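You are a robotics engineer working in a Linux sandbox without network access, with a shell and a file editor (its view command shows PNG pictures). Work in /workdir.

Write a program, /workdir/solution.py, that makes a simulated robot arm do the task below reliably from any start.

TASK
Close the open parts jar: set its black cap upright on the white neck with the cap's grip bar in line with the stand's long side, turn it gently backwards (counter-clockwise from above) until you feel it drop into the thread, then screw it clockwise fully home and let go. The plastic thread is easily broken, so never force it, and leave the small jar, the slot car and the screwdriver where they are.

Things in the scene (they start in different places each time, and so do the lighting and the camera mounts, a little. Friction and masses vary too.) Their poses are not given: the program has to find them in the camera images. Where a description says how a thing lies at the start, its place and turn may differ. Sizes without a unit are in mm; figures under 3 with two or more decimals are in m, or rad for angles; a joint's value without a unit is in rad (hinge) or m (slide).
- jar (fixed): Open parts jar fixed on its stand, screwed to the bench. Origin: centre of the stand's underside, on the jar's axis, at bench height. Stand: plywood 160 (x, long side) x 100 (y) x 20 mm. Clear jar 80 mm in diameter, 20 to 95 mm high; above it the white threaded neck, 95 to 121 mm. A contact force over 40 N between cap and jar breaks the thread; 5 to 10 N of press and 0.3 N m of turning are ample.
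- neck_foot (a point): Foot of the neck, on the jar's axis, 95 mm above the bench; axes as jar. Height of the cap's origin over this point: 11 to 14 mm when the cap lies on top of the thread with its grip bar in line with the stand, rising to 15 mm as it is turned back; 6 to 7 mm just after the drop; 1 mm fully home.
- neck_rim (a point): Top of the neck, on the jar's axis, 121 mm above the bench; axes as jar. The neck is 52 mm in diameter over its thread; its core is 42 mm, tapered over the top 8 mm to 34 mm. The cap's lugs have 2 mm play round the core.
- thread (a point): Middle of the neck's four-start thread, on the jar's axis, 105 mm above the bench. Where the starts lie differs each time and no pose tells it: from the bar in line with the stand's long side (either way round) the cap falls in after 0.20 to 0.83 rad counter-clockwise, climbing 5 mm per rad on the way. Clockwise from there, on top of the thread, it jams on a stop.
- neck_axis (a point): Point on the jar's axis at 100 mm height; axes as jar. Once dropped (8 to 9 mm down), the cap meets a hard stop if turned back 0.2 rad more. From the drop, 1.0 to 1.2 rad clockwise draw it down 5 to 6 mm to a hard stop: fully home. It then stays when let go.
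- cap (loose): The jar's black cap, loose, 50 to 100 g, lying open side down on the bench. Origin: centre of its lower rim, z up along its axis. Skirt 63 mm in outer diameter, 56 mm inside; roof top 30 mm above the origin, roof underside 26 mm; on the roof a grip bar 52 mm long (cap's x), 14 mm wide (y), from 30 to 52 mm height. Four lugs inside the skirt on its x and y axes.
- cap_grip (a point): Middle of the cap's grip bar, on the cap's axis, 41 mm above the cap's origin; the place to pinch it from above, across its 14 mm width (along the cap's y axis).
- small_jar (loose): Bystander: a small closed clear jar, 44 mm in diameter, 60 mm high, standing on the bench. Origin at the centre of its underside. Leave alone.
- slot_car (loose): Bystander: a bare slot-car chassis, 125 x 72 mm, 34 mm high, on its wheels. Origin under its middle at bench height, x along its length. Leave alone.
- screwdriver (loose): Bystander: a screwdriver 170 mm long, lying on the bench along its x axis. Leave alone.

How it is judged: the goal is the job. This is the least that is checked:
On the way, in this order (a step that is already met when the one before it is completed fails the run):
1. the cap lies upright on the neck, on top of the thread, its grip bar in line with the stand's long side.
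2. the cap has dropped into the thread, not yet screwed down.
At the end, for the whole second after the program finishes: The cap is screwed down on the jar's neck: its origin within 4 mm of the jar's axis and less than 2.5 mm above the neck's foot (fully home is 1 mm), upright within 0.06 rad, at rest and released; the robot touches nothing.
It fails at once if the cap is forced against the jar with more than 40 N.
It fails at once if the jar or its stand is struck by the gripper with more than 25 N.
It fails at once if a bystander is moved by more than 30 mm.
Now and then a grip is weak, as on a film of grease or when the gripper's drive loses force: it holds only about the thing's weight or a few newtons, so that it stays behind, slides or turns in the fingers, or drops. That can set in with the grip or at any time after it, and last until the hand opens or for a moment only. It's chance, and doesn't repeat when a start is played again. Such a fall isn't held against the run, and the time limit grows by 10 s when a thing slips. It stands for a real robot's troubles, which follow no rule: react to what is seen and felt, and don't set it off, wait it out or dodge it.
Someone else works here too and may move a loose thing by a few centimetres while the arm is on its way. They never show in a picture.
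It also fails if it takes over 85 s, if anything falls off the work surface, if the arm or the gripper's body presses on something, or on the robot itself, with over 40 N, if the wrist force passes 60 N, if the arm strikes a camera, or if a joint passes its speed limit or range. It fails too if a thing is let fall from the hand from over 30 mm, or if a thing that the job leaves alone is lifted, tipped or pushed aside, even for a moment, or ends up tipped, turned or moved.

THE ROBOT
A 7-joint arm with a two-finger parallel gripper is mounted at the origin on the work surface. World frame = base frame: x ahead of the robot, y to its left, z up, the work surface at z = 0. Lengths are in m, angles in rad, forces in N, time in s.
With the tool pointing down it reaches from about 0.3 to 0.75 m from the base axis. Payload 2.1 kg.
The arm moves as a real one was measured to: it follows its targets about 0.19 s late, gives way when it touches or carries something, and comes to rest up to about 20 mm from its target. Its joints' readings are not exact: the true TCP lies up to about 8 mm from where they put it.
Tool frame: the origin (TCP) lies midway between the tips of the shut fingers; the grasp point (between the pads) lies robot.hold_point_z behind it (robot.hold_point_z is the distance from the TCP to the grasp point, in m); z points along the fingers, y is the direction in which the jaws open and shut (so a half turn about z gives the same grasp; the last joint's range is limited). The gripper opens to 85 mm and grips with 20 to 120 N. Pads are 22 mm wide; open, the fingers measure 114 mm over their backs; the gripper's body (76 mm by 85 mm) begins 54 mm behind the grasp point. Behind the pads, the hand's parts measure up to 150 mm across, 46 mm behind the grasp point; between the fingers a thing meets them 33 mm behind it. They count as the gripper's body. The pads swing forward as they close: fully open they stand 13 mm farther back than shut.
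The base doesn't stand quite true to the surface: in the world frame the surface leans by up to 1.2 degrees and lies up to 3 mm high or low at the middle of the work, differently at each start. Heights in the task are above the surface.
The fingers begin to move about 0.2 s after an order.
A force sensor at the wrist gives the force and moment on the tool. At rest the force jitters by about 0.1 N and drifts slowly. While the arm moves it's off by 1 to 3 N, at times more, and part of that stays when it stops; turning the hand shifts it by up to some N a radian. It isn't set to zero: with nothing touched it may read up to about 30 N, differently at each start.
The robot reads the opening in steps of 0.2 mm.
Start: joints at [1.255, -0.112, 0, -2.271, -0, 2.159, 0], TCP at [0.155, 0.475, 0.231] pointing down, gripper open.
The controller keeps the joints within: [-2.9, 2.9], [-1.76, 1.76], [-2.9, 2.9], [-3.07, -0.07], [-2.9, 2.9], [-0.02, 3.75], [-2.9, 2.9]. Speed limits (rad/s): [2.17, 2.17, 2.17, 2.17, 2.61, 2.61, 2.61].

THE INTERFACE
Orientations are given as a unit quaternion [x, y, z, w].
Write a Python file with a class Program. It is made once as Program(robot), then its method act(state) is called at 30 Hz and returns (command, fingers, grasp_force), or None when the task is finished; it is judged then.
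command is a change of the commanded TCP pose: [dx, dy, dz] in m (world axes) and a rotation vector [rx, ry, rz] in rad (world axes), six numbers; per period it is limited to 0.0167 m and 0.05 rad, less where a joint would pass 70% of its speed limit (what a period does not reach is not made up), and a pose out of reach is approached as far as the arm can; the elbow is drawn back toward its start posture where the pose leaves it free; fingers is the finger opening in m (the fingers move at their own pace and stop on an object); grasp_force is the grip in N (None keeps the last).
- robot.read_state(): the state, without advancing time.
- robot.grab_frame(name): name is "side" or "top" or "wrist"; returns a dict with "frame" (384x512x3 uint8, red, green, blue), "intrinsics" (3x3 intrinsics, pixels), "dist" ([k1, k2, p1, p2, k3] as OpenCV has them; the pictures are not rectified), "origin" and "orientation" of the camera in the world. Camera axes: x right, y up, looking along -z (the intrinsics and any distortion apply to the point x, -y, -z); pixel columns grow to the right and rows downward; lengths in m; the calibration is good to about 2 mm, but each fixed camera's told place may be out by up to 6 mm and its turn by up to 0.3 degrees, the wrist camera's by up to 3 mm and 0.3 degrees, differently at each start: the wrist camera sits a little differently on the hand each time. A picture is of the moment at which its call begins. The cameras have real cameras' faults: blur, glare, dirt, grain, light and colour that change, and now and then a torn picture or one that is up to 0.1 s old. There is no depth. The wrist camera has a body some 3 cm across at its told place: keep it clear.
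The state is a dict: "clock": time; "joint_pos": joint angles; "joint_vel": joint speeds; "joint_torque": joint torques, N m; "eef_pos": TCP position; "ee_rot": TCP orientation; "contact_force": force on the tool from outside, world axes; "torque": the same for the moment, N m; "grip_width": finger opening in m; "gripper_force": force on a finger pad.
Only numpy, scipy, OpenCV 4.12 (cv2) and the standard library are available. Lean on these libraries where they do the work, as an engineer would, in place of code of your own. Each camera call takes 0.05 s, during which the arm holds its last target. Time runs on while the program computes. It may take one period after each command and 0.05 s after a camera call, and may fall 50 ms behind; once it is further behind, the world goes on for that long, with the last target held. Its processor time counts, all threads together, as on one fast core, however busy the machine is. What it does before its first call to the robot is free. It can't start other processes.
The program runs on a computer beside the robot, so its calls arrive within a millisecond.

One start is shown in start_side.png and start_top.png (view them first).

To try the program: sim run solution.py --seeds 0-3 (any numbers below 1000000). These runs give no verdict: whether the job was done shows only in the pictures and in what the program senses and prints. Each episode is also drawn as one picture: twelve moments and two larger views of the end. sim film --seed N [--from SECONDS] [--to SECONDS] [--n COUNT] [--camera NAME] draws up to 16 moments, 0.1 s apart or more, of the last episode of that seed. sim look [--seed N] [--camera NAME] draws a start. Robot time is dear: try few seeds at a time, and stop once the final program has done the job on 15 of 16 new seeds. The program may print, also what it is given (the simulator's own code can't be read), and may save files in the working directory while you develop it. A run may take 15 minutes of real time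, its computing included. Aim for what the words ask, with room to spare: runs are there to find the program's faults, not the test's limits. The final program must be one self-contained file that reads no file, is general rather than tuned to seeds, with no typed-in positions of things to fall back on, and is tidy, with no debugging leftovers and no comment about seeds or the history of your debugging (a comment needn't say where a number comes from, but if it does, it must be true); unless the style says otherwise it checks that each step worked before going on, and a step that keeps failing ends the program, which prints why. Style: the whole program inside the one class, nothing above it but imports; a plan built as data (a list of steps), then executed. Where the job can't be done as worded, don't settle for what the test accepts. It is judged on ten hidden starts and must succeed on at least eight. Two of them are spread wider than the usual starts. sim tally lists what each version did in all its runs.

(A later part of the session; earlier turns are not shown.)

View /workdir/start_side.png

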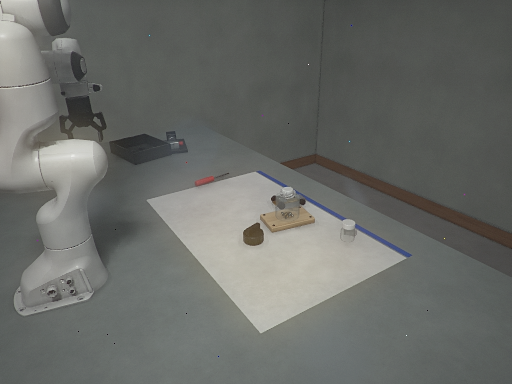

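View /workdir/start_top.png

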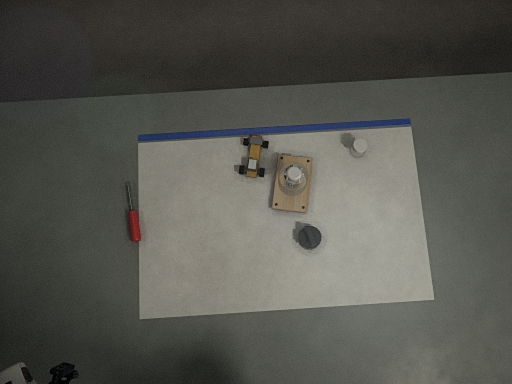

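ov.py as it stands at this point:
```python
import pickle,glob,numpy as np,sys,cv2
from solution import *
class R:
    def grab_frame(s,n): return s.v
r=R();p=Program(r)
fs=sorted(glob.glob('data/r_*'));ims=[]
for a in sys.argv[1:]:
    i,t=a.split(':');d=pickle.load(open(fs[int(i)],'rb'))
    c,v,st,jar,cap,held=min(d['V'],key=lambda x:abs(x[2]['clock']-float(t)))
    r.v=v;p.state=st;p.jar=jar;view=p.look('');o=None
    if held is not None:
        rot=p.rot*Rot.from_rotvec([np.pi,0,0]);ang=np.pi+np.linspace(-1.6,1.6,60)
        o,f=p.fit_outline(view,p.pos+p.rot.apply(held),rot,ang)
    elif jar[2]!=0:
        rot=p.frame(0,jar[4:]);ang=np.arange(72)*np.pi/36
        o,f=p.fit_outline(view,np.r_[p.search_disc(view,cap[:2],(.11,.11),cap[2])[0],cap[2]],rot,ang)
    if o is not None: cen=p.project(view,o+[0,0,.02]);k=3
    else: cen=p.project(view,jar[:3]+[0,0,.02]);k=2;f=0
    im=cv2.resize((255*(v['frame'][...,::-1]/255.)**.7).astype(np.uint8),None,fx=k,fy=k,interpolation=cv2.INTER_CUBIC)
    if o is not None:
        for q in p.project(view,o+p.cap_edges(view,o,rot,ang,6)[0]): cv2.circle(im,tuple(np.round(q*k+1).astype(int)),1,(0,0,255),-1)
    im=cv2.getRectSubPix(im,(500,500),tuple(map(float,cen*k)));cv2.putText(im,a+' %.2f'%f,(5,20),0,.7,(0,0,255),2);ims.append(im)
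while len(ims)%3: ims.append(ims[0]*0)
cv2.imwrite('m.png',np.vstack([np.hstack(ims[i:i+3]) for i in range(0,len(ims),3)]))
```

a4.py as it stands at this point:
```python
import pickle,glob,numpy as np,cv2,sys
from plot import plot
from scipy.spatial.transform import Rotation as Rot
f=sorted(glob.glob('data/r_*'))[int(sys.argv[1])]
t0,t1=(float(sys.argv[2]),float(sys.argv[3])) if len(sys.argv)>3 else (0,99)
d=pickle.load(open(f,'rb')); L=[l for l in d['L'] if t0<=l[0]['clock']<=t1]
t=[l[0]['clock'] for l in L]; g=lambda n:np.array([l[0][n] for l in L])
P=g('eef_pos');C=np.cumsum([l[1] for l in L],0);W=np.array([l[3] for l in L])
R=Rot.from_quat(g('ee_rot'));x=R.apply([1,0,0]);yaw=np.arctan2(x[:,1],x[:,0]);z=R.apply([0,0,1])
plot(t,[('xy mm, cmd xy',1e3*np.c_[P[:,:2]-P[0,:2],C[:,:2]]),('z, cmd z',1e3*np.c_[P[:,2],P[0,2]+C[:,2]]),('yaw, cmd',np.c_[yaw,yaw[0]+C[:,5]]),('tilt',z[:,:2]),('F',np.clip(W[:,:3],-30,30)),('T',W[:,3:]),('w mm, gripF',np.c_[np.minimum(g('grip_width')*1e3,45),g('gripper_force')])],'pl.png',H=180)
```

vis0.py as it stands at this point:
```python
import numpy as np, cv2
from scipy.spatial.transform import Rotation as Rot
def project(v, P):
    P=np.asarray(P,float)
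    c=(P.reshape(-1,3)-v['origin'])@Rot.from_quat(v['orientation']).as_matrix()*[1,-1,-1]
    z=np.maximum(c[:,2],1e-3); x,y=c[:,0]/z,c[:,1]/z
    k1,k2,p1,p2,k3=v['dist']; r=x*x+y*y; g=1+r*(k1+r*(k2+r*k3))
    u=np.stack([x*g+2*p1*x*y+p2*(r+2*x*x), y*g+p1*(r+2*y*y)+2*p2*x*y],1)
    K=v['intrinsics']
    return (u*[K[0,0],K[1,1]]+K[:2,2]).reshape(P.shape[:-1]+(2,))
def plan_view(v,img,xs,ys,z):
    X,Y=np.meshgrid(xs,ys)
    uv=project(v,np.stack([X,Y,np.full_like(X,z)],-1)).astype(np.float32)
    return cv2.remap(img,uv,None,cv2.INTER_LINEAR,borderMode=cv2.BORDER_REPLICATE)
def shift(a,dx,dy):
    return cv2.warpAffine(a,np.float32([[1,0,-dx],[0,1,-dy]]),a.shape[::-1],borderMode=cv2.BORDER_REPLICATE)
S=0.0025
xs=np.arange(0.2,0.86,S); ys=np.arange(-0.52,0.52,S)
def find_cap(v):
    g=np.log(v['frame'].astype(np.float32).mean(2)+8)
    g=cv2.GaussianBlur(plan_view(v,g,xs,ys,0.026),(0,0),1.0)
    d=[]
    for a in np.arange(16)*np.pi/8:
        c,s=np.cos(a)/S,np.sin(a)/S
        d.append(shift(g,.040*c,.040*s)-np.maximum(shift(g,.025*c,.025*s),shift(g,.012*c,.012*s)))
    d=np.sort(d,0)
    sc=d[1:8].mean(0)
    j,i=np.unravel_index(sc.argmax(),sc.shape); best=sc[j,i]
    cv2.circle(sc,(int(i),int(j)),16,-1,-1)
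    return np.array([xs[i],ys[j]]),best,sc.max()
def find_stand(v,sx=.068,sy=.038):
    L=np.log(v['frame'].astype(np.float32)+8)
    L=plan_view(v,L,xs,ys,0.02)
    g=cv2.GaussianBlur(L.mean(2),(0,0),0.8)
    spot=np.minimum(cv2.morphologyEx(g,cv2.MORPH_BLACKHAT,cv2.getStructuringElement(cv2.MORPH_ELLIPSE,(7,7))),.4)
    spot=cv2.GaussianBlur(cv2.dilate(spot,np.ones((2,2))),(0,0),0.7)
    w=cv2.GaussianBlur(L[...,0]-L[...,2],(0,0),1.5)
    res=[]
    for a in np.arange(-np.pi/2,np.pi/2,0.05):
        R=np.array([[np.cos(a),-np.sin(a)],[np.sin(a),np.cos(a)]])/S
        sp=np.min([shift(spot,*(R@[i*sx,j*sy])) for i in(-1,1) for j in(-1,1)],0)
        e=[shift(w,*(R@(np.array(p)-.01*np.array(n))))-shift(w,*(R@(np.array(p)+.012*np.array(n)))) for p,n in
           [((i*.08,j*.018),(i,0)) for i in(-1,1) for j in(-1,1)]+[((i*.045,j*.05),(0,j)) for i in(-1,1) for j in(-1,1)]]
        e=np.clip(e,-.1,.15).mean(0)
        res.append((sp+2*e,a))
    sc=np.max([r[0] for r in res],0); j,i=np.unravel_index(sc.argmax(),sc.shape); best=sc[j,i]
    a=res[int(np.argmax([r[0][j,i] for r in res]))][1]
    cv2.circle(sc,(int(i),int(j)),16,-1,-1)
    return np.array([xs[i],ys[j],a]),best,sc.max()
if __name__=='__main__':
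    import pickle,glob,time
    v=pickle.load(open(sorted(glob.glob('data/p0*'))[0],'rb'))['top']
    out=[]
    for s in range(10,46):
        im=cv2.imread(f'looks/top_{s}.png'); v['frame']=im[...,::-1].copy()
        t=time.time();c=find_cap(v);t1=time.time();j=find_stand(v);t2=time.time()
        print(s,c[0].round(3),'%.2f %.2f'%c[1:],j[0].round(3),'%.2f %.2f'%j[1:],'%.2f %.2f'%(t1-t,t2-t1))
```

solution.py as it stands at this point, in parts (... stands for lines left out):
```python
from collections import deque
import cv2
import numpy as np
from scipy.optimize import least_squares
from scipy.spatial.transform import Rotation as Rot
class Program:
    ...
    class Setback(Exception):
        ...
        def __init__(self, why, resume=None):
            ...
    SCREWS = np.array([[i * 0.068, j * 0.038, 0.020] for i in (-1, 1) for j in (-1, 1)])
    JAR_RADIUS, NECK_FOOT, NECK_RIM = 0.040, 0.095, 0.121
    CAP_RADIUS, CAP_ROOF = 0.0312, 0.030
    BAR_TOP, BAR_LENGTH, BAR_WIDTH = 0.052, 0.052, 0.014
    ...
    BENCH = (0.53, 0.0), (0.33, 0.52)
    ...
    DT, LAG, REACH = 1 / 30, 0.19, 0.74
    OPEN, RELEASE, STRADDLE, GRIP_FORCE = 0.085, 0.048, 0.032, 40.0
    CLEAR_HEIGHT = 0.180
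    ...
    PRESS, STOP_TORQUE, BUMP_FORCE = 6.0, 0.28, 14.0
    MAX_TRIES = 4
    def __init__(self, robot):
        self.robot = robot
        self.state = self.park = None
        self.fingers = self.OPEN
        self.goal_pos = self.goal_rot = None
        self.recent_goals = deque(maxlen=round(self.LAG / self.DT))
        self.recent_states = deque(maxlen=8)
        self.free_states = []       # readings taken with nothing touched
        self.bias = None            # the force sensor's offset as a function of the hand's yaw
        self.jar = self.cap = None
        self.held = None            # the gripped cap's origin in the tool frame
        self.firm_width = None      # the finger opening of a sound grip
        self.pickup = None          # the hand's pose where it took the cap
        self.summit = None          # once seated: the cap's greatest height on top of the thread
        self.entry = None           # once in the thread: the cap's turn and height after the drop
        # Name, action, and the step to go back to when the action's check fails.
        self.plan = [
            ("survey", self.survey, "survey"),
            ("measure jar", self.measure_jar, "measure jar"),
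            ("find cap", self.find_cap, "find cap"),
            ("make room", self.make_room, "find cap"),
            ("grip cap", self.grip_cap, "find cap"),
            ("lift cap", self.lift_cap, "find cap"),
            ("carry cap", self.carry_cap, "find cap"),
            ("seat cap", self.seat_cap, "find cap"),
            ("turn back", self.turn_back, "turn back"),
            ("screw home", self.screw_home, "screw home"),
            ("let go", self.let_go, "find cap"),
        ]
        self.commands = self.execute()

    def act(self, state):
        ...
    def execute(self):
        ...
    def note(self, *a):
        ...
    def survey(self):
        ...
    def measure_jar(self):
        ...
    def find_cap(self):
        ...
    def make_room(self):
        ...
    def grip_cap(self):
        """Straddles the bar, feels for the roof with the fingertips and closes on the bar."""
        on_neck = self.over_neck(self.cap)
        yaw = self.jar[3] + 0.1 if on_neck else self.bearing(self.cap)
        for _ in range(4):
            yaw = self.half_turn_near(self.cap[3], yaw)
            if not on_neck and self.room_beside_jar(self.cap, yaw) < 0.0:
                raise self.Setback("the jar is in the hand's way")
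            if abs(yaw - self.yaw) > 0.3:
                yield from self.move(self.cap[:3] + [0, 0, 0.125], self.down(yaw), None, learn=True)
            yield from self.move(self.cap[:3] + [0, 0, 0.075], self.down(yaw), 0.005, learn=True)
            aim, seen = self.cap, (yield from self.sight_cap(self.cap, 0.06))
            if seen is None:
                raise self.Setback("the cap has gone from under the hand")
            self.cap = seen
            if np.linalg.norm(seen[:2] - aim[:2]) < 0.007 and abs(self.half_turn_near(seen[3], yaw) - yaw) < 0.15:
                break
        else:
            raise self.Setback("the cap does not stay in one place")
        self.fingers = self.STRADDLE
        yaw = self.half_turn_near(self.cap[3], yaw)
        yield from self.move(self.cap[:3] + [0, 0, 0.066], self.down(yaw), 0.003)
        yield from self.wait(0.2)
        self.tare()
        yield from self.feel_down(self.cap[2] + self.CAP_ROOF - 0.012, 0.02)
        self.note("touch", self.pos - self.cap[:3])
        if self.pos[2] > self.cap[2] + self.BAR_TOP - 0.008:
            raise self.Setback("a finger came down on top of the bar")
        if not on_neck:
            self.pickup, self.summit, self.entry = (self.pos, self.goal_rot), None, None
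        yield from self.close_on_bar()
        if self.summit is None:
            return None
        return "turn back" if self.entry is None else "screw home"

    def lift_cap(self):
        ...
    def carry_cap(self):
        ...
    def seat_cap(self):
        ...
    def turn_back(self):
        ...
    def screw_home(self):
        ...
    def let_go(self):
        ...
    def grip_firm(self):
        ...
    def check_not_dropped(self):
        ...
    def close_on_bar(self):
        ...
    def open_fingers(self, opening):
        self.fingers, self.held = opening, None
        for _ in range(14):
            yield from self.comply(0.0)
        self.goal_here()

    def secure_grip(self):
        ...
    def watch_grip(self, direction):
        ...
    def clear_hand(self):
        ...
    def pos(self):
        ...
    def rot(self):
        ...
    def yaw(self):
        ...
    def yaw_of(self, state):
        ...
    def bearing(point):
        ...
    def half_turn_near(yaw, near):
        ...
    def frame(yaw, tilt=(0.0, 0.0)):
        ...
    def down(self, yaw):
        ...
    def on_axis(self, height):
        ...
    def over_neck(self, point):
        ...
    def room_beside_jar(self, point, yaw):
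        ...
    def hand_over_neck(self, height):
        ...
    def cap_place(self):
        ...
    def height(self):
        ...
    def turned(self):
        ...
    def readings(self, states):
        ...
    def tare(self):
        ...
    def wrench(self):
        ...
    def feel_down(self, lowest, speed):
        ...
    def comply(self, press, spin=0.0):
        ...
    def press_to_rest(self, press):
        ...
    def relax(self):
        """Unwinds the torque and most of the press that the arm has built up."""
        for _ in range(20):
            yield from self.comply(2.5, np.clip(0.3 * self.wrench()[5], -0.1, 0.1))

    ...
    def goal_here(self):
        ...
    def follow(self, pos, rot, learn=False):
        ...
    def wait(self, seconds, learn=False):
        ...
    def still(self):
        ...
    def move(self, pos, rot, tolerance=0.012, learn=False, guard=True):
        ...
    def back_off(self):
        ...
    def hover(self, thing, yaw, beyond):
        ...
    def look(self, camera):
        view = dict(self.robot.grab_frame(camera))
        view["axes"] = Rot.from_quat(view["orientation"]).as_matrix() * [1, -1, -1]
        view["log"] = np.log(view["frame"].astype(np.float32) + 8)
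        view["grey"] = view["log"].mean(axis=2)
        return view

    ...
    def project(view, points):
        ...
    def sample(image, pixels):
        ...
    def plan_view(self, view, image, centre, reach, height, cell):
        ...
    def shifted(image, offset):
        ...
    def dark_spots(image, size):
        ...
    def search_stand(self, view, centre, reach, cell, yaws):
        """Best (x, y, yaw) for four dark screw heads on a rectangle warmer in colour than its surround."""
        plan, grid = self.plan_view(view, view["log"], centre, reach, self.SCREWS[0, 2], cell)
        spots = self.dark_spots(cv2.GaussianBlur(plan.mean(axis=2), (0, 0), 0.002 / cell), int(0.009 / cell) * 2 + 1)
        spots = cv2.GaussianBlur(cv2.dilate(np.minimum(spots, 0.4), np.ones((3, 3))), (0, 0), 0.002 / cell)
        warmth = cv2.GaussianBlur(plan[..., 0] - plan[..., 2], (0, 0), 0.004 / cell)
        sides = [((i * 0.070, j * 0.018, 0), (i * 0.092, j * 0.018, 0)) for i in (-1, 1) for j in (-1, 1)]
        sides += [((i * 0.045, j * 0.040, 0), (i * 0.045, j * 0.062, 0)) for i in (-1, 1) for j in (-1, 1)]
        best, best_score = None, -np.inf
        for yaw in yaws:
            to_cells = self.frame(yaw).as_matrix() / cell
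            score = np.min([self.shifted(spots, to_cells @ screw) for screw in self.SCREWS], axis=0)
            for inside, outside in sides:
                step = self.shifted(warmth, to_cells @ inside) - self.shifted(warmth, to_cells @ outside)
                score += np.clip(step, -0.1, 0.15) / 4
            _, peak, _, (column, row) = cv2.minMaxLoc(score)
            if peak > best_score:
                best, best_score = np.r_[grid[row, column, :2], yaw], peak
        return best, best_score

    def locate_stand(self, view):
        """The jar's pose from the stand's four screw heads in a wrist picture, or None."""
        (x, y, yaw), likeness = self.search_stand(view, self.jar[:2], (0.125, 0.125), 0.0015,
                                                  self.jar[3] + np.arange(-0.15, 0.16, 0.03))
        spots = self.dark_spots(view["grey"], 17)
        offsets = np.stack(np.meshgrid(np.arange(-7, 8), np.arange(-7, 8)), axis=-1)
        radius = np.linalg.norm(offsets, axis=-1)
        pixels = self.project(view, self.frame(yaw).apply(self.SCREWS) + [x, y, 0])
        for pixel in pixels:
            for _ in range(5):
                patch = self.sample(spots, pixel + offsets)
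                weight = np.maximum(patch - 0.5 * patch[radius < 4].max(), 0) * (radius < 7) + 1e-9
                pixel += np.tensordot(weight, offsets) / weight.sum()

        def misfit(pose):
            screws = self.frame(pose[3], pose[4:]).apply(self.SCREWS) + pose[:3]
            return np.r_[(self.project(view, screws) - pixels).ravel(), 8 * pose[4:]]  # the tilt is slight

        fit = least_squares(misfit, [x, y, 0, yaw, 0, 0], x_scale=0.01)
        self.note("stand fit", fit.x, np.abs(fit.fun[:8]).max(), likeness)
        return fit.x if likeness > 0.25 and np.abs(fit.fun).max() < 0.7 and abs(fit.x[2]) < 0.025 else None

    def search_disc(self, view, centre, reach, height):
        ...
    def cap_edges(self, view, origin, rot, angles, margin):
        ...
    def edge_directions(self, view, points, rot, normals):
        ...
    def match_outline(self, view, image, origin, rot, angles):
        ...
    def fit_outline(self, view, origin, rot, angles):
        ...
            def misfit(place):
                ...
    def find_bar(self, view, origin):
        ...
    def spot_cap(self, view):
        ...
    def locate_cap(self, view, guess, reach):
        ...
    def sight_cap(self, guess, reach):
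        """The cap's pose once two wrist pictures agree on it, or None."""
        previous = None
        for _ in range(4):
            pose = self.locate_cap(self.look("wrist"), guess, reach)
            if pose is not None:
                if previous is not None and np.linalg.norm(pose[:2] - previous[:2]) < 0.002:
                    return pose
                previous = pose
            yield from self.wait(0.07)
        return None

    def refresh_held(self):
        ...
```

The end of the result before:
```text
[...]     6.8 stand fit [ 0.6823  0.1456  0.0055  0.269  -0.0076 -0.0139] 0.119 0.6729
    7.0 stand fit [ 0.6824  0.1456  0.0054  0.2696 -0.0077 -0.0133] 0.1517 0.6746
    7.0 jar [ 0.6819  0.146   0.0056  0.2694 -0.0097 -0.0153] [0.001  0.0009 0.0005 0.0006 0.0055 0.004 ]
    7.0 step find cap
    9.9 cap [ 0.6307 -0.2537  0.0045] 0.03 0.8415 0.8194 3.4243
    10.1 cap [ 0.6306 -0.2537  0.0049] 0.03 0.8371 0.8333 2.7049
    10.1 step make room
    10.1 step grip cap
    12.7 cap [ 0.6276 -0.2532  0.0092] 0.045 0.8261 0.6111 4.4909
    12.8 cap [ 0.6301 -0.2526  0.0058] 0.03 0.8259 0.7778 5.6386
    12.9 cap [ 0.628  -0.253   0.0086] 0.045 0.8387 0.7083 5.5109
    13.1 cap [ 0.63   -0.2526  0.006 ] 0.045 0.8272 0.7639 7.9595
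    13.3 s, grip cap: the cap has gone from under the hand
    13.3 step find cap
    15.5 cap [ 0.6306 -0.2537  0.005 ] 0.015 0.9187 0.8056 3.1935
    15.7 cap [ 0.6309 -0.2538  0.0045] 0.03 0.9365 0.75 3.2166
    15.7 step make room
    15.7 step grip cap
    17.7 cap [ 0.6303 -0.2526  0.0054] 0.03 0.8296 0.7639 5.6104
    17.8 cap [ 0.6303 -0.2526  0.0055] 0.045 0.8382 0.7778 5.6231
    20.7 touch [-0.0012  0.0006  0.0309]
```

```bash
cd /workdir; python3 ov.py 7:3.4 7:5.7 12:4.1 12:6.7 11:5.9 8:12.7 7:43.4 11:45.5 12:42.5; python3 a4.py 11 33 45
```

View /workdir/m.png

View /workdir/pl.png

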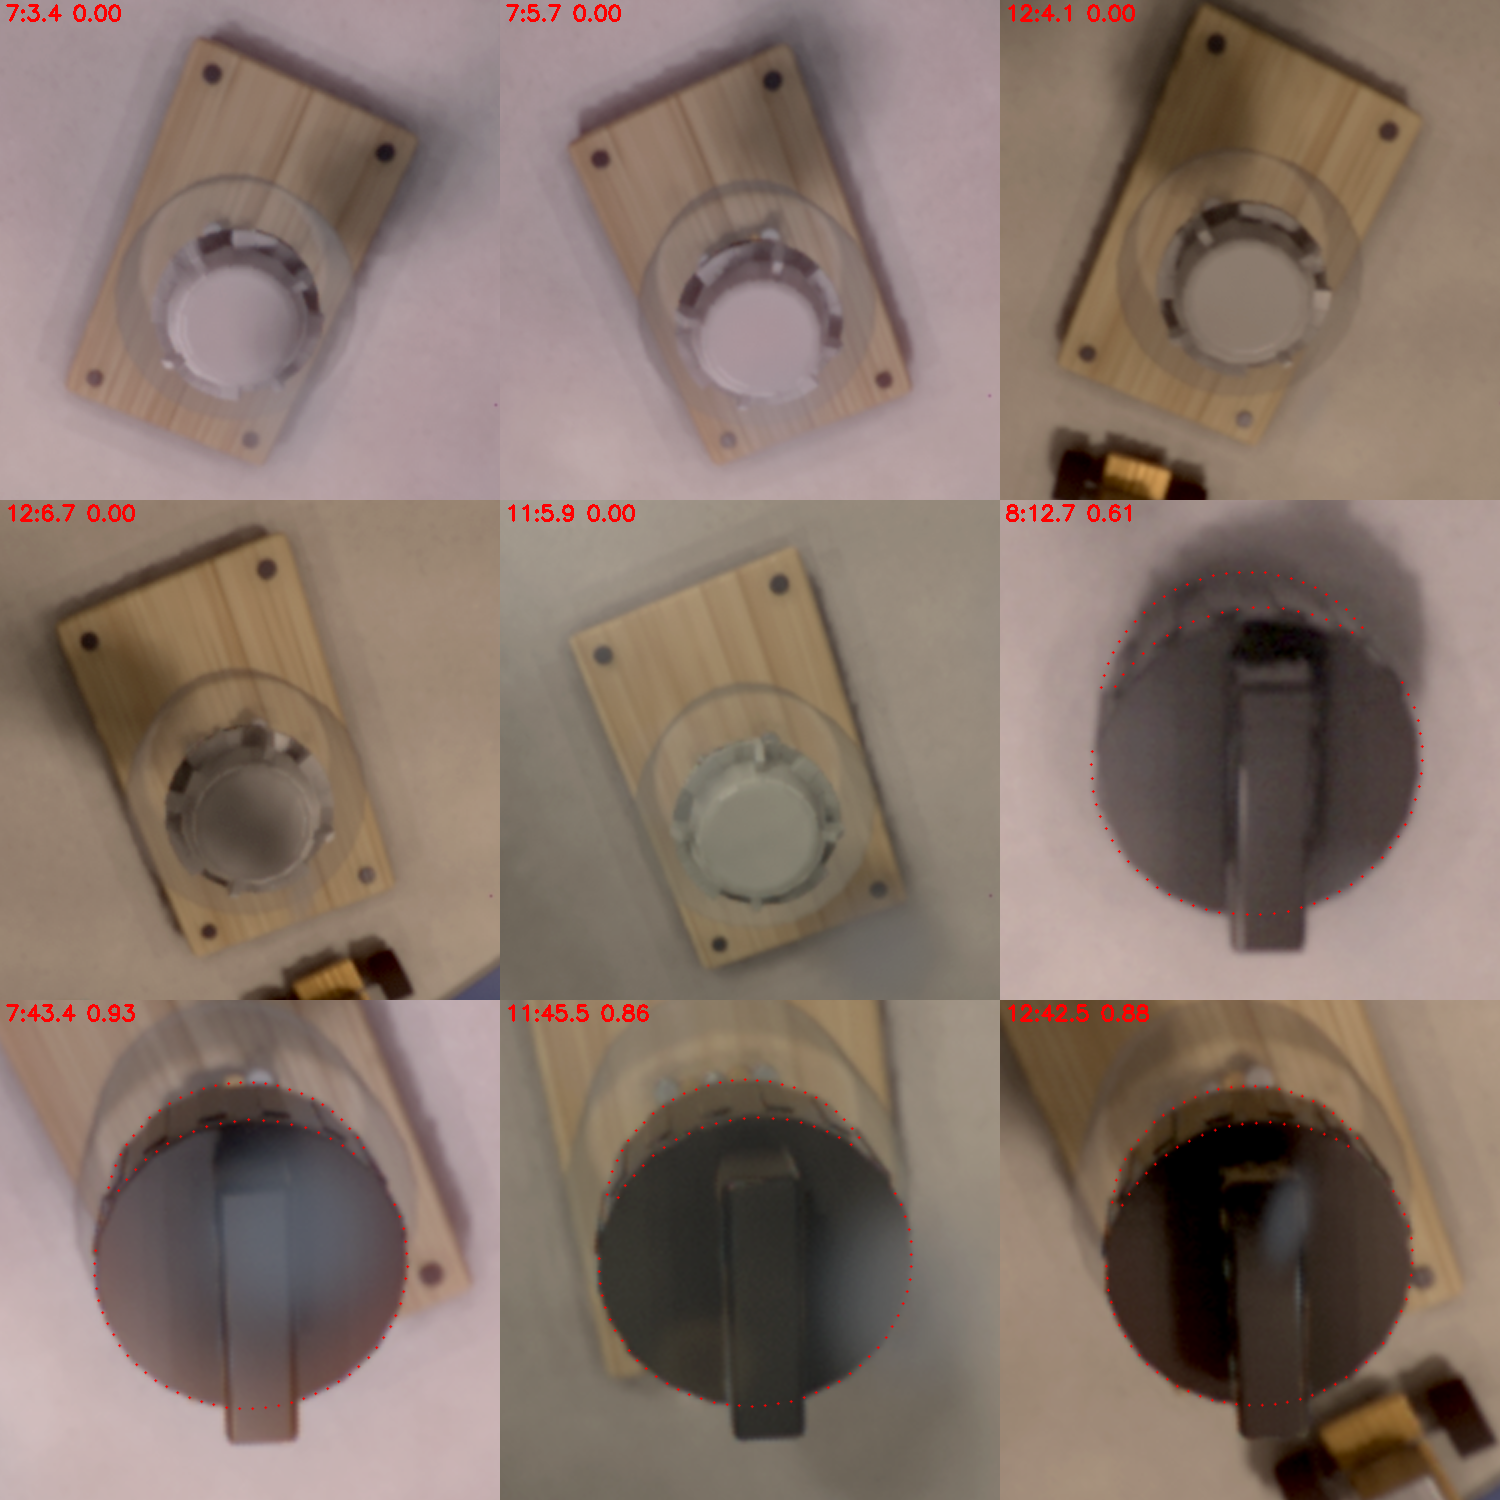

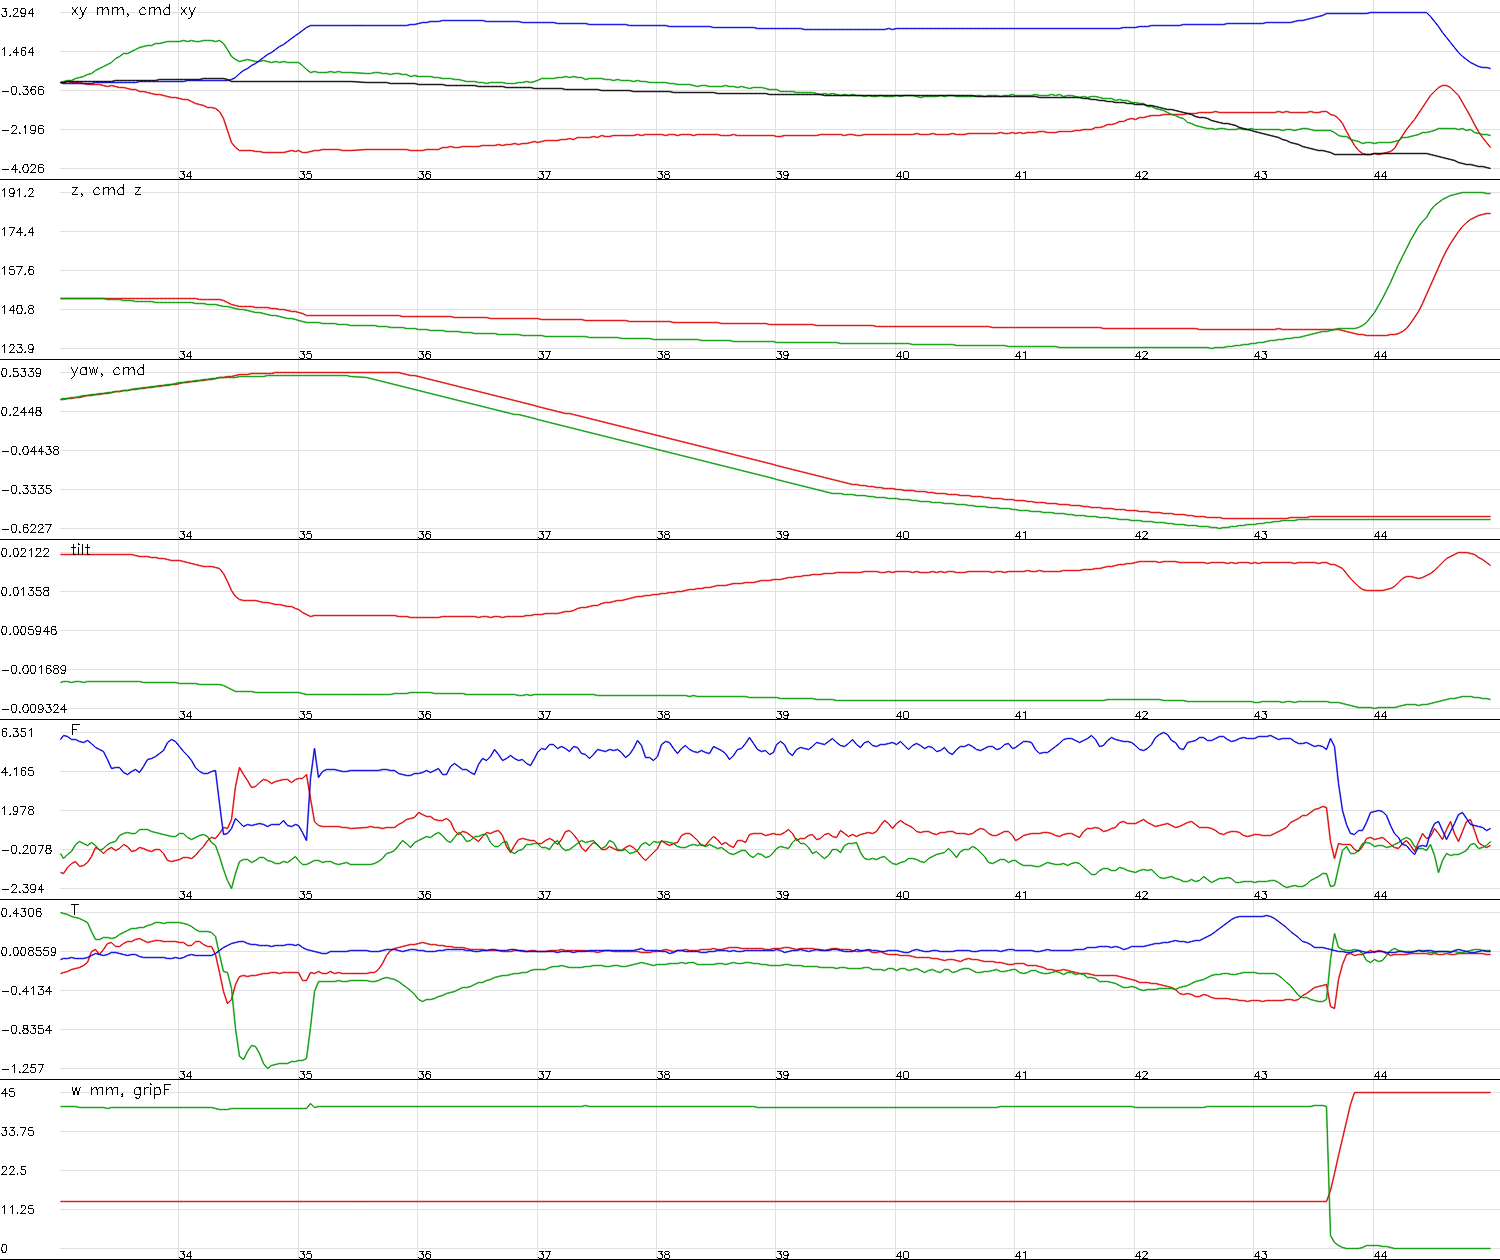

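```bash
cd /workdir; cat > t4.py <<'E'
import pickle,glob,numpy as np,sys
from solution import *
np.set_printoptions(precision=4,suppress=True,linewidth=200)
class R:
    def grab_frame(s,n): return s.v
r=R();p=Program(r)
D=[pickle.load(open(f,'rb')) for f in sorted(glob.glob('data/r_*'))[5:]]
for name,w in(('grey',[1/3,1/3,1/3]),('R',[1,0,0]),('RG-B.5',[1,.5,-.5]),('RG-B1',[1.2,.8,-1])):
    out=[]
    for d in D:
        F=[];p.note=lambda *a:F.append(np.r_[a[1],a[2]])
        for c,v,st,jar,cap,held in d['V']:
            if c=='top' or jar[2]!=0: continue
            r.v=v;p.jar=jar;view=p.look('');view['grey']=view['log']@np.float32(w);p.locate_stand(view)
        F=np.array(F);out.append(np.r_[F[:,4:6].mean(0),np.ptp(F[:,4:6],axis=0),F[:,6].max()])
    print(name);print(np.array(out).T)
E
python3 t4.py
```

```text
grey
[[ 0.0123 -0.0118  0.0255 -0.0097  0.007  -0.019  -0.0079 -0.0249]
 [-0.0158 -0.0047 -0.0153 -0.0153 -0.0212 -0.0231 -0.0148  0.0337]
 [ 0.0078  0.013   0.0207  0.0055  0.0086  0.0097  0.0209  0.0147]
 [ 0.001   0.0032  0.0099  0.004   0.0065  0.0046  0.0082  0.0361]
 [ 0.1642  0.1258  0.5042  0.1517  0.2196  0.1494  0.3392  0.3497]]
R
[[ 0.0126 -0.0114  0.02   -0.0104  0.0058 -0.0182 -0.0047 -0.015 ]
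 [-0.0159 -0.0058 -0.0149 -0.0153 -0.0197 -0.0221 -0.0179  0.0219]
 [ 0.0025  0.0084  0.0084  0.0056  0.0032  0.0057  0.0143  0.0063]
 [ 0.0019  0.0031  0.0073  0.0058  0.0036  0.0047  0.0049  0.0188]
 [ 0.1205  0.1195  0.308   0.137   0.1732  0.1113  0.2942  0.2343]]
RG-B.5
[[ 0.0118 -0.0114  0.0138 -0.0114  0.0055 -0.0173 -0.0041 -0.0125]
 [-0.0154 -0.0059 -0.0144 -0.0155 -0.0193 -0.0216 -0.0193  0.0175]
 [ 0.0021  0.0085  0.0041  0.0074  0.0025  0.0045  0.0133  0.003 ]
 [ 0.0021  0.0028  0.0051  0.0045  0.0059  0.004   0.0045  0.0117]
 [ 0.131   0.1031  0.2469  0.1056  0.147   0.0989  0.253   0.2041]]
RG-B1
[[ 0.0117 -0.0115  0.0106 -0.012   0.0057 -0.0169 -0.0045 -0.0114]
 [-0.0153 -0.0066 -0.0141 -0.0158 -0.0192 -0.0212 -0.0204  0.015 ]
 [ 0.003   0.0086  0.008   0.0088  0.0006  0.0037  0.0129  0.0042]
 [ 0.0038  0.0031  0.0043  0.0067  0.0061  0.0039  0.0057  0.0068]
 [ 0.1517  0.1043  0.1909  0.1064  0.1271  0.0806  0.2315  0.1703]]
```

```bash
cd /workdir; python3 - <<'E'
s=open('solution.py').read()
def rep(a,b):
    global s
    assert s.count(a)==1,a
    s=s.replace(a,b)
rep('''        view["log"] = np.log(view["frame"].astype(np.float32) + 8)
        view["grey"] = view["log"].mean(axis=2)
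''','''        levels = np.log(view["frame"].astype(np.float32) + 8)
        view["grey"] = levels.mean(axis=2)
        view["warmth"] = levels[..., 0] - levels[..., 2]
        view["wood"] = levels @ np.float32([1.1, 0.7, -0.8])  # screw heads stay dark in this, even in glare
''')
rep('''        plan, grid = self.plan_view(view, view["log"], centre, reach, self.SCREWS[0, 2], cell)
        spots = self.dark_spots(cv2.GaussianBlur(plan.mean(axis=2), (0, 0), 0.002 / cell), int(0.009 / cell) * 2 + 1)
''','''        plan, grid = self.plan_view(view, np.dstack([view["wood"], view["warmth"]]), centre, reach, 0.020, cell)
        spots = self.dark_spots(cv2.GaussianBlur(plan[..., 0], (0, 0), 0.002 / cell), int(0.009 / cell) * 2 + 1)
''')
rep("cv2.GaussianBlur(plan[..., 0] - plan[..., 2], (0, 0), 0.004 / cell)","cv2.GaussianBlur(plan[..., 1], (0, 0), 0.004 / cell)")
rep('self.dark_spots(view["grey"], 17)','self.dark_spots(view["wood"], 17)')
rep('''        previous = None
        for _ in range(4):
            pose = self.locate_cap(self.look("wrist"), guess, reach)
            if pose is not None:
                if previous is not None and np.linalg.norm(pose[:2] - previous[:2]) < 0.002:
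                    return pose
                previous = pose
''','''        earlier = []
        for _ in range(4):
            pose = self.locate_cap(self.look("wrist"), guess, reach)
            if pose is not None:
                if any(np.linalg.norm(pose[:2] - other[:2]) < 0.003
                       and abs(self.half_turn_near(other[3], pose[3]) - pose[3]) < 0.12 for other in earlier):
                    return pose
                earlier.append(pose)
''')
rep('''        self.fingers, self.held = opening, None
        for _ in range(14):
            yield from self.comply(0.0)
''','''        """Takes the press off first, so that the fingertips do not drag the cap as they part."""
        for _ in range(30):
            if self.wrench()[2] < 1.2:
                break
            yield from self.comply(-2.5)
        self.fingers, self.held = opening, None
        for _ in range(14):
            yield from self.comply(-0.5)
''')
rep('''"""Unwinds the torque and most of the press that the arm has built up."""''','''"""Unwinds the torque that the arm has built up."""''')
open('solution.py','w').write(s)
E
cat > t5.py <<'E'
import pickle,glob,numpy as np,cv2
from solution import *
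class R:
    def grab_frame(s,n): return s.v
r=R();p=Program(r)
v=pickle.load(open(sorted(glob.glob('data/p0*'))[0],'rb'))['top'];r.v=v
Y=np.arange(-np.pi/2,np.pi/2,.07);out=[]
for s in range(10,46):
    im=cv2.imread(f'looks/top_{s}.png')[...,::-1].copy(); v['frame']=im
    view=p.look('');j,sc=p.search_stand(view,*p.BENCH,.0025,Y);c,cs=p.search_disc(view,*p.BENCH,0)
    m=np.zeros(im.shape[:2],np.uint8)
    cv2.circle(m,tuple(p.project(view,np.r_[j[:2],.02]).astype(int)),42,255,-1);cv2.circle(m,tuple(p.project(view,np.r_[c,.02]).astype(int)),18,255,-1)
    v['frame']=cv2.inpaint(im,m,3,cv2.INPAINT_TELEA);view=p.look('')
    print(s,j.round(3),'%.2f/%.2f'%(sc,p.search_stand(view,*p.BENCH,.0025,Y)[1]),c.round(3),'%.2f/%.2f'%(cs,p.search_disc(view,*p.BENCH,0)[1]))
E
python3 t5.py
cat > inj_tail.py <<'E'

Logged = Program
class Program(Logged):
    """dev only: fakes grip faults by overriding the finger order"""
    def __init__(self,robot):
        super().__init__(robot); self.step=None; self.t0=0; self.fired=None; self.over=False; self.kind=None
    def note(self,*a):
        if a[0]=='step': self.step=a[1]; self.t0=self.state['clock']
        super().note(*a)
    def act(self,st):
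        out=super().act(st)
        if out is None or self.jar is None: return out
        if self.kind is None:
            self.kind=min(FAULTS,key=lambda f:np.hypot(f[0][0]-self.jar[0],f[0][1]-self.jar[1]))[1]; print('FAULT PLAN',self.kind)
        step,cond,width,dur=self.kind
        d=np.linalg.norm(self.pos[:2]-self.jar[:2])
        if self.fired is None and self.step==step and (d<-cond if cond<0 else st['clock']-self.t0>cond):
            self.fired=st['clock']; print('%.1f FAULT'%st['clock'],self.pos)
        if self.fired is not None and not self.over:
            if st['clock']-self.fired>dur or out[1]>0.02: self.over=True
            else: return out[0],width,out[2]
        return out
E
cat > faults.py <<'E'

FAULTS=[((.655,.025),('lift cap',0.5,0.02,0.25)),((.563,-.008),('turn back',1.5,0.0165,99)),((.573,.195),('screw home',2.5,0.0165,99)),((.46,.127),('seat cap',0.1,0.02,0.25)),((.543,.122),('carry cap',-0.19,0.02,0.25))]
E
cat solution.py dev_tail.py faults.py inj_tail.py > inj.py; time sim run inj.py --seeds 16-20 > o2.txt; grep -v -E ' held | stand fit | spot | survey |printed:' o2.txt
```

```text
10 [ 0.648 -0.005 -0.311] 0.67/0.23 [ 0.435 -0.123] 1.04/0.09
11 [ 0.418  0.11  -0.451] 0.69/0.18 [ 0.505 -0.193] 0.33/0.13
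12 [ 0.44   0.262 -0.241] 0.69/0.23 [ 0.53 -0.08] 1.11/0.21
13 [ 0.523  0.185 -0.241] 0.68/0.22 [ 0.618 -0.073] 1.07/0.15
14 [0.703 0.16  0.249] 0.68/0.22 [ 0.625 -0.233] 0.61/0.15
15 [ 0.525  0.2   -0.451] 0.69/0.21 [ 0.49  -0.233] 0.66/0.15
16 [ 0.548 -0.005 -0.241] 0.63/0.22 [ 0.49  -0.168] 0.79/0.16
17 [ 0.668  0.005 -0.171] 0.69/0.21 [ 0.473 -0.298] 0.53/0.15
18 [ 0.568  0.112 -0.381] 0.69/0.20 [ 0.52  -0.173] 0.92/0.12
19 [ 0.56   0.207 -0.381] 0.63/0.23 [ 0.538 -0.033] 0.85/0.18
20 [ 0.475  0.157 -0.031] 0.69/0.22 [ 0.458 -0.285] 1.05/0.18
21 [ 0.615  0.077 -0.171] 0.65/0.25 [ 0.638 -0.208] 1.19/0.15
22 [0.545 0.082 0.039] 0.60/0.20 [ 0.665 -0.165] 1.36/0.14
23 [ 0.623  0.225 -0.381] 0.47/0.25 [ 0.645 -0.163] 0.70/0.10
24 [ 0.518  0.187 -0.031] 0.68/0.25 [ 0.573 -0.265] 1.36/0.39
25 [ 0.5   -0.033 -0.171] 0.69/0.28 [ 0.525 -0.22 ] 0.74/0.20
26 [0.488 0.065 0.109] 0.69/0.20 [ 0.575 -0.245] 0.97/0.19
27 [ 0.465  0.06  -0.171] 0.62/0.27 [ 0.488 -0.188] 1.05/0.17
28 [ 0.528  0.087 -0.521] 0.68/0.21 [ 0.435 -0.025] 1.09/0.24
29 [ 0.445  0.09  -0.311] 0.64/0.23 [ 0.458 -0.193] 1.28/0.29
30 [0.458 0.037 0.039] 0.69/0.23 [ 0.658 -0.123] 1.21/0.18
31 [0.605 0.145 0.039] 0.69/0.22 [ 0.49  -0.338] 0.98/0.16
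32 [ 0.485  0.102 -0.171] 0.62/0.20 [ 0.53 -0.23] 0.93/0.16
33 [ 0.64   0.197 -0.241] 0.68/0.25 [ 0.443 -0.228] 1.14/0.12
34 [0.373 0.212 0.109] 0.64/0.20 [ 0.45  -0.058] 1.24/0.24
35 [0.418 0.162 0.319] 0.70/0.21 [ 0.558 -0.1  ] 0.97/0.16
36 [0.445 0.132 0.039] 0.69/0.33 [ 0.528 -0.203] 0.95/0.21
37 [0.455 0.09  0.179] 0.51/0.23 [ 0.468 -0.263] 0.92/0.21
38 [0.513 0.132 0.039] 0.69/0.30 [ 0.485 -0.11 ] 0.99/0.20
39 [ 0.51   0.152 -0.101] 0.68/0.20 [ 0.64  -0.233] 0.47/0.14
40 [ 0.538  0.135 -0.381] 0.67/0.36 [ 0.513 -0.185] 1.07/0.22
41 [0.525 0.26  0.249] 0.69/0.19 [ 0.595 -0.1  ] 0.46/0.15
42 [0.613 0.182 0.249] 0.68/0.22 [ 0.618 -0.253] 0.66/0.19
43 [0.45  0.045 0.179] 0.68/0.23 [ 0.435 -0.203] 1.07/0.15
44 [0.56  0.065 0.389] 0.70/0.21 [ 0.64  -0.303] 1.03/0.24
45 [0.473 0.187 0.179] 0.69/0.20 [ 0.52 -0.25] 0.89/0.17
seed 16: ran (57.23 s, 0.68 s of it while the program computed)
  peaks (forces smoothed over 0.04 s; joint_speed as a share of its limit): {'wrist_N': 7.61, 'joint_speed': 0.47}; upsets: ['cap was moved 20 mm at 2.7 s']
    0.0 step survey
    0.1 step measure jar
    FAULT PLAN ('turn back', 1.5, 0.0165, 99)
    6.2 jar [ 0.5733 -0.0068  0.009  -0.1411 -0.0102 -0.0053] [0.0001 0.0018 0.0003 0.0004 0.004  0.0038]
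    6.2 step find cap
    8.2 cap [ 0.5534 -0.1796  0.0069] 0.465 1.0802 0.8194 4.6685
    8.3 cap [ 0.5535 -0.1797  0.0066] 0.45 0.959 0.875 5.1245
    8.3 step make room
    8.3 step grip cap
    10.5 cap [ 0.5531 -0.1774  0.0075] 0.465 0.9935 0.875 8.225
    10.6 cap [ 0.5532 -0.1772  0.0074] 0.465 1.1061 0.8472 7.374
    13.6 touch [ 0.0001 -0.0001  0.0303]
    14.4 width 0.014 3.4597
    14.4 s: the grip is weak; taking it again.
    16.6 width 0.013 41.0177
    16.6 step lift cap
    18.3 step carry cap
    22.5 step seat cap
    25.1 seat touch [-0.0001  0.0003  0.0095]
    31.0 width 0.0133 39.738
    32.2 seated [ 0.     -0.0013  0.0098] 0.0187
    32.2 step turn back
    33.7 FAULT [ 0.576  -0.0063  0.1453]
    34.6 s, turn back: the grip has given way
    34.6 step turn back
    38.3 width 0.0133 39.6474
    44.8 dropped [-0.0005  0.0022  0.0049] 0.6816 0.0066
    44.8 step screw home
    52.2 stop [-0.0001 -0.0007 -0.0008] -0.4046 1.0863 0.0058
    52.9 step let go
    55.7 cap [ 0.5729 -0.0071  0.1026] 2.61 1.0306 0.9167 6.8802
    55.8 cap [ 0.5728 -0.0071  0.1026] 2.625 0.9701 0.9167 11.0974
    55.8 final [ 0.0001 -0.0006 -0.0006] 0.023
    55.8 s: the cap is screwed home.
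seed 17: ran (51.32 s, 0.73 s of it while the program computed)
  peaks (forces smoothed over 0.04 s; joint_speed as a share of its limit): {'wrist_N': 11.33, 'joint_speed': 0.44}
    0.0 step survey
    0.1 step measure jar
    FAULT PLAN ('lift cap', 0.5, 0.02, 0.25)
    7.7 jar [ 0.665   0.0152  0.0084 -0.1276  0.0123 -0.0163] [0.0005 0.001  0.0001 0.0008 0.0046 0.0024]
    7.7 step find cap
    10.3 cap [ 0.4919 -0.2925 -0.0015] 2.43 1.3722 0.8611 5.1401
    10.5 cap [ 0.4917 -0.2924 -0.0008] 2.43 1.4575 0.875 5.7754
    10.5 step make room
    10.5 step grip cap
    12.7 cap [ 0.4922 -0.292  -0.0015] 2.43 1.3696 0.8611 6.5444
    12.8 cap [ 0.4921 -0.2919 -0.0012] 2.43 1.3404 0.875 6.3386
    15.7 touch [ 0.0006 -0.0006  0.0304]
    16.5 width 0.013 40.6261
    16.5 step lift cap
    17.0 FAULT [ 0.4947 -0.2945  0.0309]
    17.5 s, lift cap: the cap has slipped out of the fingers
    17.5 step find cap
    19.7 cap [ 0.5016 -0.2942 -0.0017] 2.385 1.4117 0.8611 4.9798
    19.8 cap [ 0.5015 -0.2941 -0.0015] 2.385 1.3641 0.9028 5.2688
    19.8 step make room
    19.8 step grip cap
    21.6 cap [ 0.5016 -0.2935 -0.0012] 2.385 1.3871 0.9028 5.8379
    21.7 cap [ 0.5017 -0.2936 -0.0012] 2.385 1.3739 0.9028 6.5562
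    24.5 touch [0.     0.0001 0.0305]
    25.3 width 0.013 40.5714
    25.3 step lift cap
    27.2 step carry cap
    32.0 step seat cap
    34.5 seat touch [-0.0001 -0.0004  0.0112]
    35.3 seated [ 0.0001 -0.0005  0.0112] 0.0196
    35.3 step turn back
    39.4 dropped [-0.0003  0.0002  0.0039] 0.3992 0.0083
    39.4 step screw home
    46.4 stop [ 0.0016  0.0006 -0.0014] -0.6566 1.0558 0.0053
    47.0 step let go
    49.7 cap [0.6646 0.0144 0.1015] 2.355 1.2286 0.9167 4.5077
    49.9 cap [0.6646 0.0143 0.1013] 2.355 1.2865 0.9028 5.2591
    49.9 final [-0.0002 -0.0005 -0.0008] -0.002
    49.9 s: the cap is screwed home.
seed 18: ran (72.44 s, 0.94 s of it while the program computed)
  peaks (forces smoothed over 0.04 s; joint_speed as a share of its limit): {'wrist_N': 7.84, 'joint_speed': 0.53}; upsets: ['cap was moved 35 mm at 7.3 s']
    0.0 step survey
    0.1 step measure jar
    FAULT PLAN ('carry cap', -0.19, 0.02, 0.25)
    6.2 jar [ 0.5495  0.1153  0.008  -0.3548 -0.0041 -0.0195] [0.0004 0.0019 0.0004 0.0005 0.0097 0.0045]
    6.2 step find cap
    8.9 cap [ 0.5461 -0.1602  0.004 ] 0.615 0.9559 0.8889 5.5775
    9.1 cap [ 0.546  -0.1603  0.0043] 0.615 0.958 0.875 5.4361
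    9.1 step make room
    9.1 step grip cap
    12.3 cap [ 0.5449 -0.1574  0.0045] 0.63 0.7178 0.8889 5.4514
    12.5 cap [ 0.545  -0.1574  0.0045] 0.63 0.7099 0.8889 10.1406
    16.6 touch [ 0.0008 -0.0005  0.0294]
    17.3 width 0.013 41.1817
    17.3 step lift cap
    19.3 step carry cap
    20.2 FAULT [ 0.5534 -0.0686  0.1799]
    20.7 s, carry cap: the cap has slipped out of the fingers
    20.7 step find cap
    23.1 cap [0.5322 0.0087 0.0037] 3.03 0.85 0.8889 4.5039
    23.2 cap [0.5323 0.0086 0.0037] 3.03 0.849 0.875 3.4065
    23.2 step make room
    32.6 step find cap
    37.9 cap [ 0.5289 -0.0133  0.0027] 3.03 0.9217 0.8889 5.2682
    38.0 cap [ 0.529  -0.0133  0.0026] 3.03 0.9012 0.9167 6.7274
    38.0 step make room
    38.0 step grip cap
    39.7 cap [ 0.5283 -0.0132  0.0041] 3.03 0.7632 0.8889 7.7313
    39.9 cap [ 0.5283 -0.0132  0.0042] 3.045 0.7775 0.8889 6.9123
    43.0 touch [0.0006 0.     0.0296]
    43.8 width 0.0133 40.4564
    43.8 step lift cap
    45.8 step carry cap
    48.9 step seat cap
    51.4 seat touch [ 0.0002 -0.0007  0.0094]
    52.3 seated [ 0.0003 -0.0008  0.0093] 0.021
    52.3 step turn back
    60.3 dropped [-0.0031  0.0001  0.005 ] 0.8686 0.0074
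    60.3 step screw home
    67.4 stop [-0.001  -0.0009 -0.0006] -0.1949 1.0635 0.0055
    68.0 step let go
    70.9 cap [0.5473 0.1144 0.1019] 2.625 0.8985 0.9028 10.596
    71.0 cap [0.5473 0.1144 0.1021] 2.625 0.8769 0.9028 11.3936
    71.0 final [ 0.0006 -0.0003 -0.0003] 0.0275
    71.0 s: the cap is screwed home.
seed 19: ran (49.39 s, 0.56 s of it while the program computed)
  peaks (forces smoothed over 0.04 s; joint_speed as a share of its limit): {'wrist_N': 10.04, 'joint_speed': 0.46}
    0.0 step survey
    0.1 step measure jar
    FAULT PLAN ('screw home', 2.5, 0.0165, 99)
    6.4 jar [ 0.5734  0.1852  0.0062 -0.3747  0.0073 -0.0205] [0.0005 0.0001 0.0003 0.0004 0.0045 0.0074]
    6.4 step find cap
    8.7 cap [ 0.5566 -0.0593  0.0003] 2.19 1.3494 0.9722 4.7205
    8.8 cap [ 0.5566 -0.0593  0.0002] 2.205 1.285 0.9444 4.6055
    8.8 step make room
    8.8 step grip cap
    11.5 cap [ 0.5557 -0.0595 -0.0003] 2.205 0.9647 0.8194 7.0879
    11.6 cap [ 0.5558 -0.0595 -0.0003] 2.205 1.0364 0.8611 9.3575
    14.5 touch [-0.0003  0.0005  0.0322]
    15.2 width 0.013 40.9358
    15.2 step lift cap
    17.3 step carry cap
    21.9 step seat cap
    24.5 seat touch [ 0.0002 -0.0003  0.0102]
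    25.4 seated [ 0.0005 -0.0003  0.0097] 0.0194
    25.4 step turn back
    30.1 dropped [-0.0001  0.001   0.0033] 0.4668 0.0078
    30.1 step screw home
    32.6 FAULT [0.5722 0.1869 0.1356]
    33.5 s, screw home: the grip has given way
    33.5 step screw home
    39.4 width 0.013 42.6812
    44.4 stop [-0.0002 -0.0005 -0.0016] -0.5958 1.0626 0.0049
    45.1 step let go
    47.7 cap [0.5712 0.1843 0.0997] 2.19 1.1505 0.9028 8.1795
    47.9 cap [0.5712 0.1843 0.0998] 2.19 1.0467 0.9306 6.61
    47.9 final [-0.      0.0003  0.0001] 0.0143
    47.9 s: the cap is screwed home.
seed 20: ran (53.93 s, 0.57 s of it while the program computed)
  peaks (forces smoothed over 0.04 s; joint_speed as a share of its limit): {'wrist_N': 11.24, 'joint_speed': 0.45}; upsets: ['cap was moved 26 mm at 7.4 s']
    0.0 step survey
    0.1 step measure jar
    FAULT PLAN ('seat cap', 0.1, 0.02, 0.25)
    6.1 jar [ 0.4668  0.1301  0.0028  0.0004 -0.0173 -0.0209] [0.0003 0.0007 0.0002 0.0008 0.0036 0.0041]
    6.1 step find cap
    9.0 cap [ 0.4442 -0.3038  0.0052] 2.79 1.455 0.9861 5.1765
    9.1 cap [ 0.4441 -0.3039  0.005 ] 2.805 1.4608 0.9861 4.4875
    9.1 step make room
    9.1 step grip cap
    10.8 cap [ 0.4442 -0.3032  0.0056] 2.805 1.3085 0.8889 6.8828
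    10.9 cap [ 0.4441 -0.3032  0.0057] 2.805 1.3306 0.8889 6.9722
    13.7 touch [-0.0006  0.0003  0.0303]
    14.4 width 0.013 40.9561
    14.4 step lift cap
    16.3 step carry cap
    20.2 step seat cap
    20.4 FAULT [0.4653 0.133  0.1631]
    20.9 s, seat cap: the cap has slipped out of the fingers
    20.9 step find cap
    23.2 cap [0.4646 0.1312 0.1053] 2.64 1.4887 0.8056 4.9956
    23.3 cap [0.4645 0.1311 0.1056] 2.64 1.4935 0.8333 6.027
    23.3 step make room
    23.3 step grip cap
    25.6 cap [0.4646 0.1307 0.1055] 2.64 1.2689 0.9028 6.4807
    25.8 cap [0.4646 0.1307 0.1055] 2.655 1.2753 0.9306 6.5369
    28.9 touch [ 0.0005 -0.0001  0.0305]
    29.6 width 0.013 43.3459
    29.6 step lift cap
    30.9 step carry cap
    33.3 step seat cap
    35.7 seat touch [-0.0002  0.0018  0.0119]
    36.5 seated [0.0002 0.0017 0.0117] 0.0171
    36.5 step turn back
    42.2 dropped [-0.0013 -0.001   0.005 ] 0.5171 0.008
    42.2 step screw home
    49.3 stop [ 0.     -0.0002 -0.0005] -0.5488 1.0659 0.0056
    50.0 step let go
    52.4 cap [0.4648 0.1311 0.0964] 2.625 1.2996 0.9028 7.9176
    52.5 cap [0.4648 0.1311 0.0966] 2.625 1.2653 0.9444 7.5032
    52.5 final [ 0.     -0.0003 -0.0007] 0.0251
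    52.5 s: the cap is screwed home.
seed 16 drawn, picture: /workdir/pics/film_22_16.png
seed 17 drawn, picture: /workdir/pics/film_22_17.png
seed 18 drawn, picture: /workdir/pics/film_22_18.png
seed 19 drawn, picture: /workdir/pics/film_22_19.png
seed 20 drawn, picture: /workdir/pics/film_22_20.png
5 run

real	5m6.211s
user	0m0.037s
sys	0m0.021s
```

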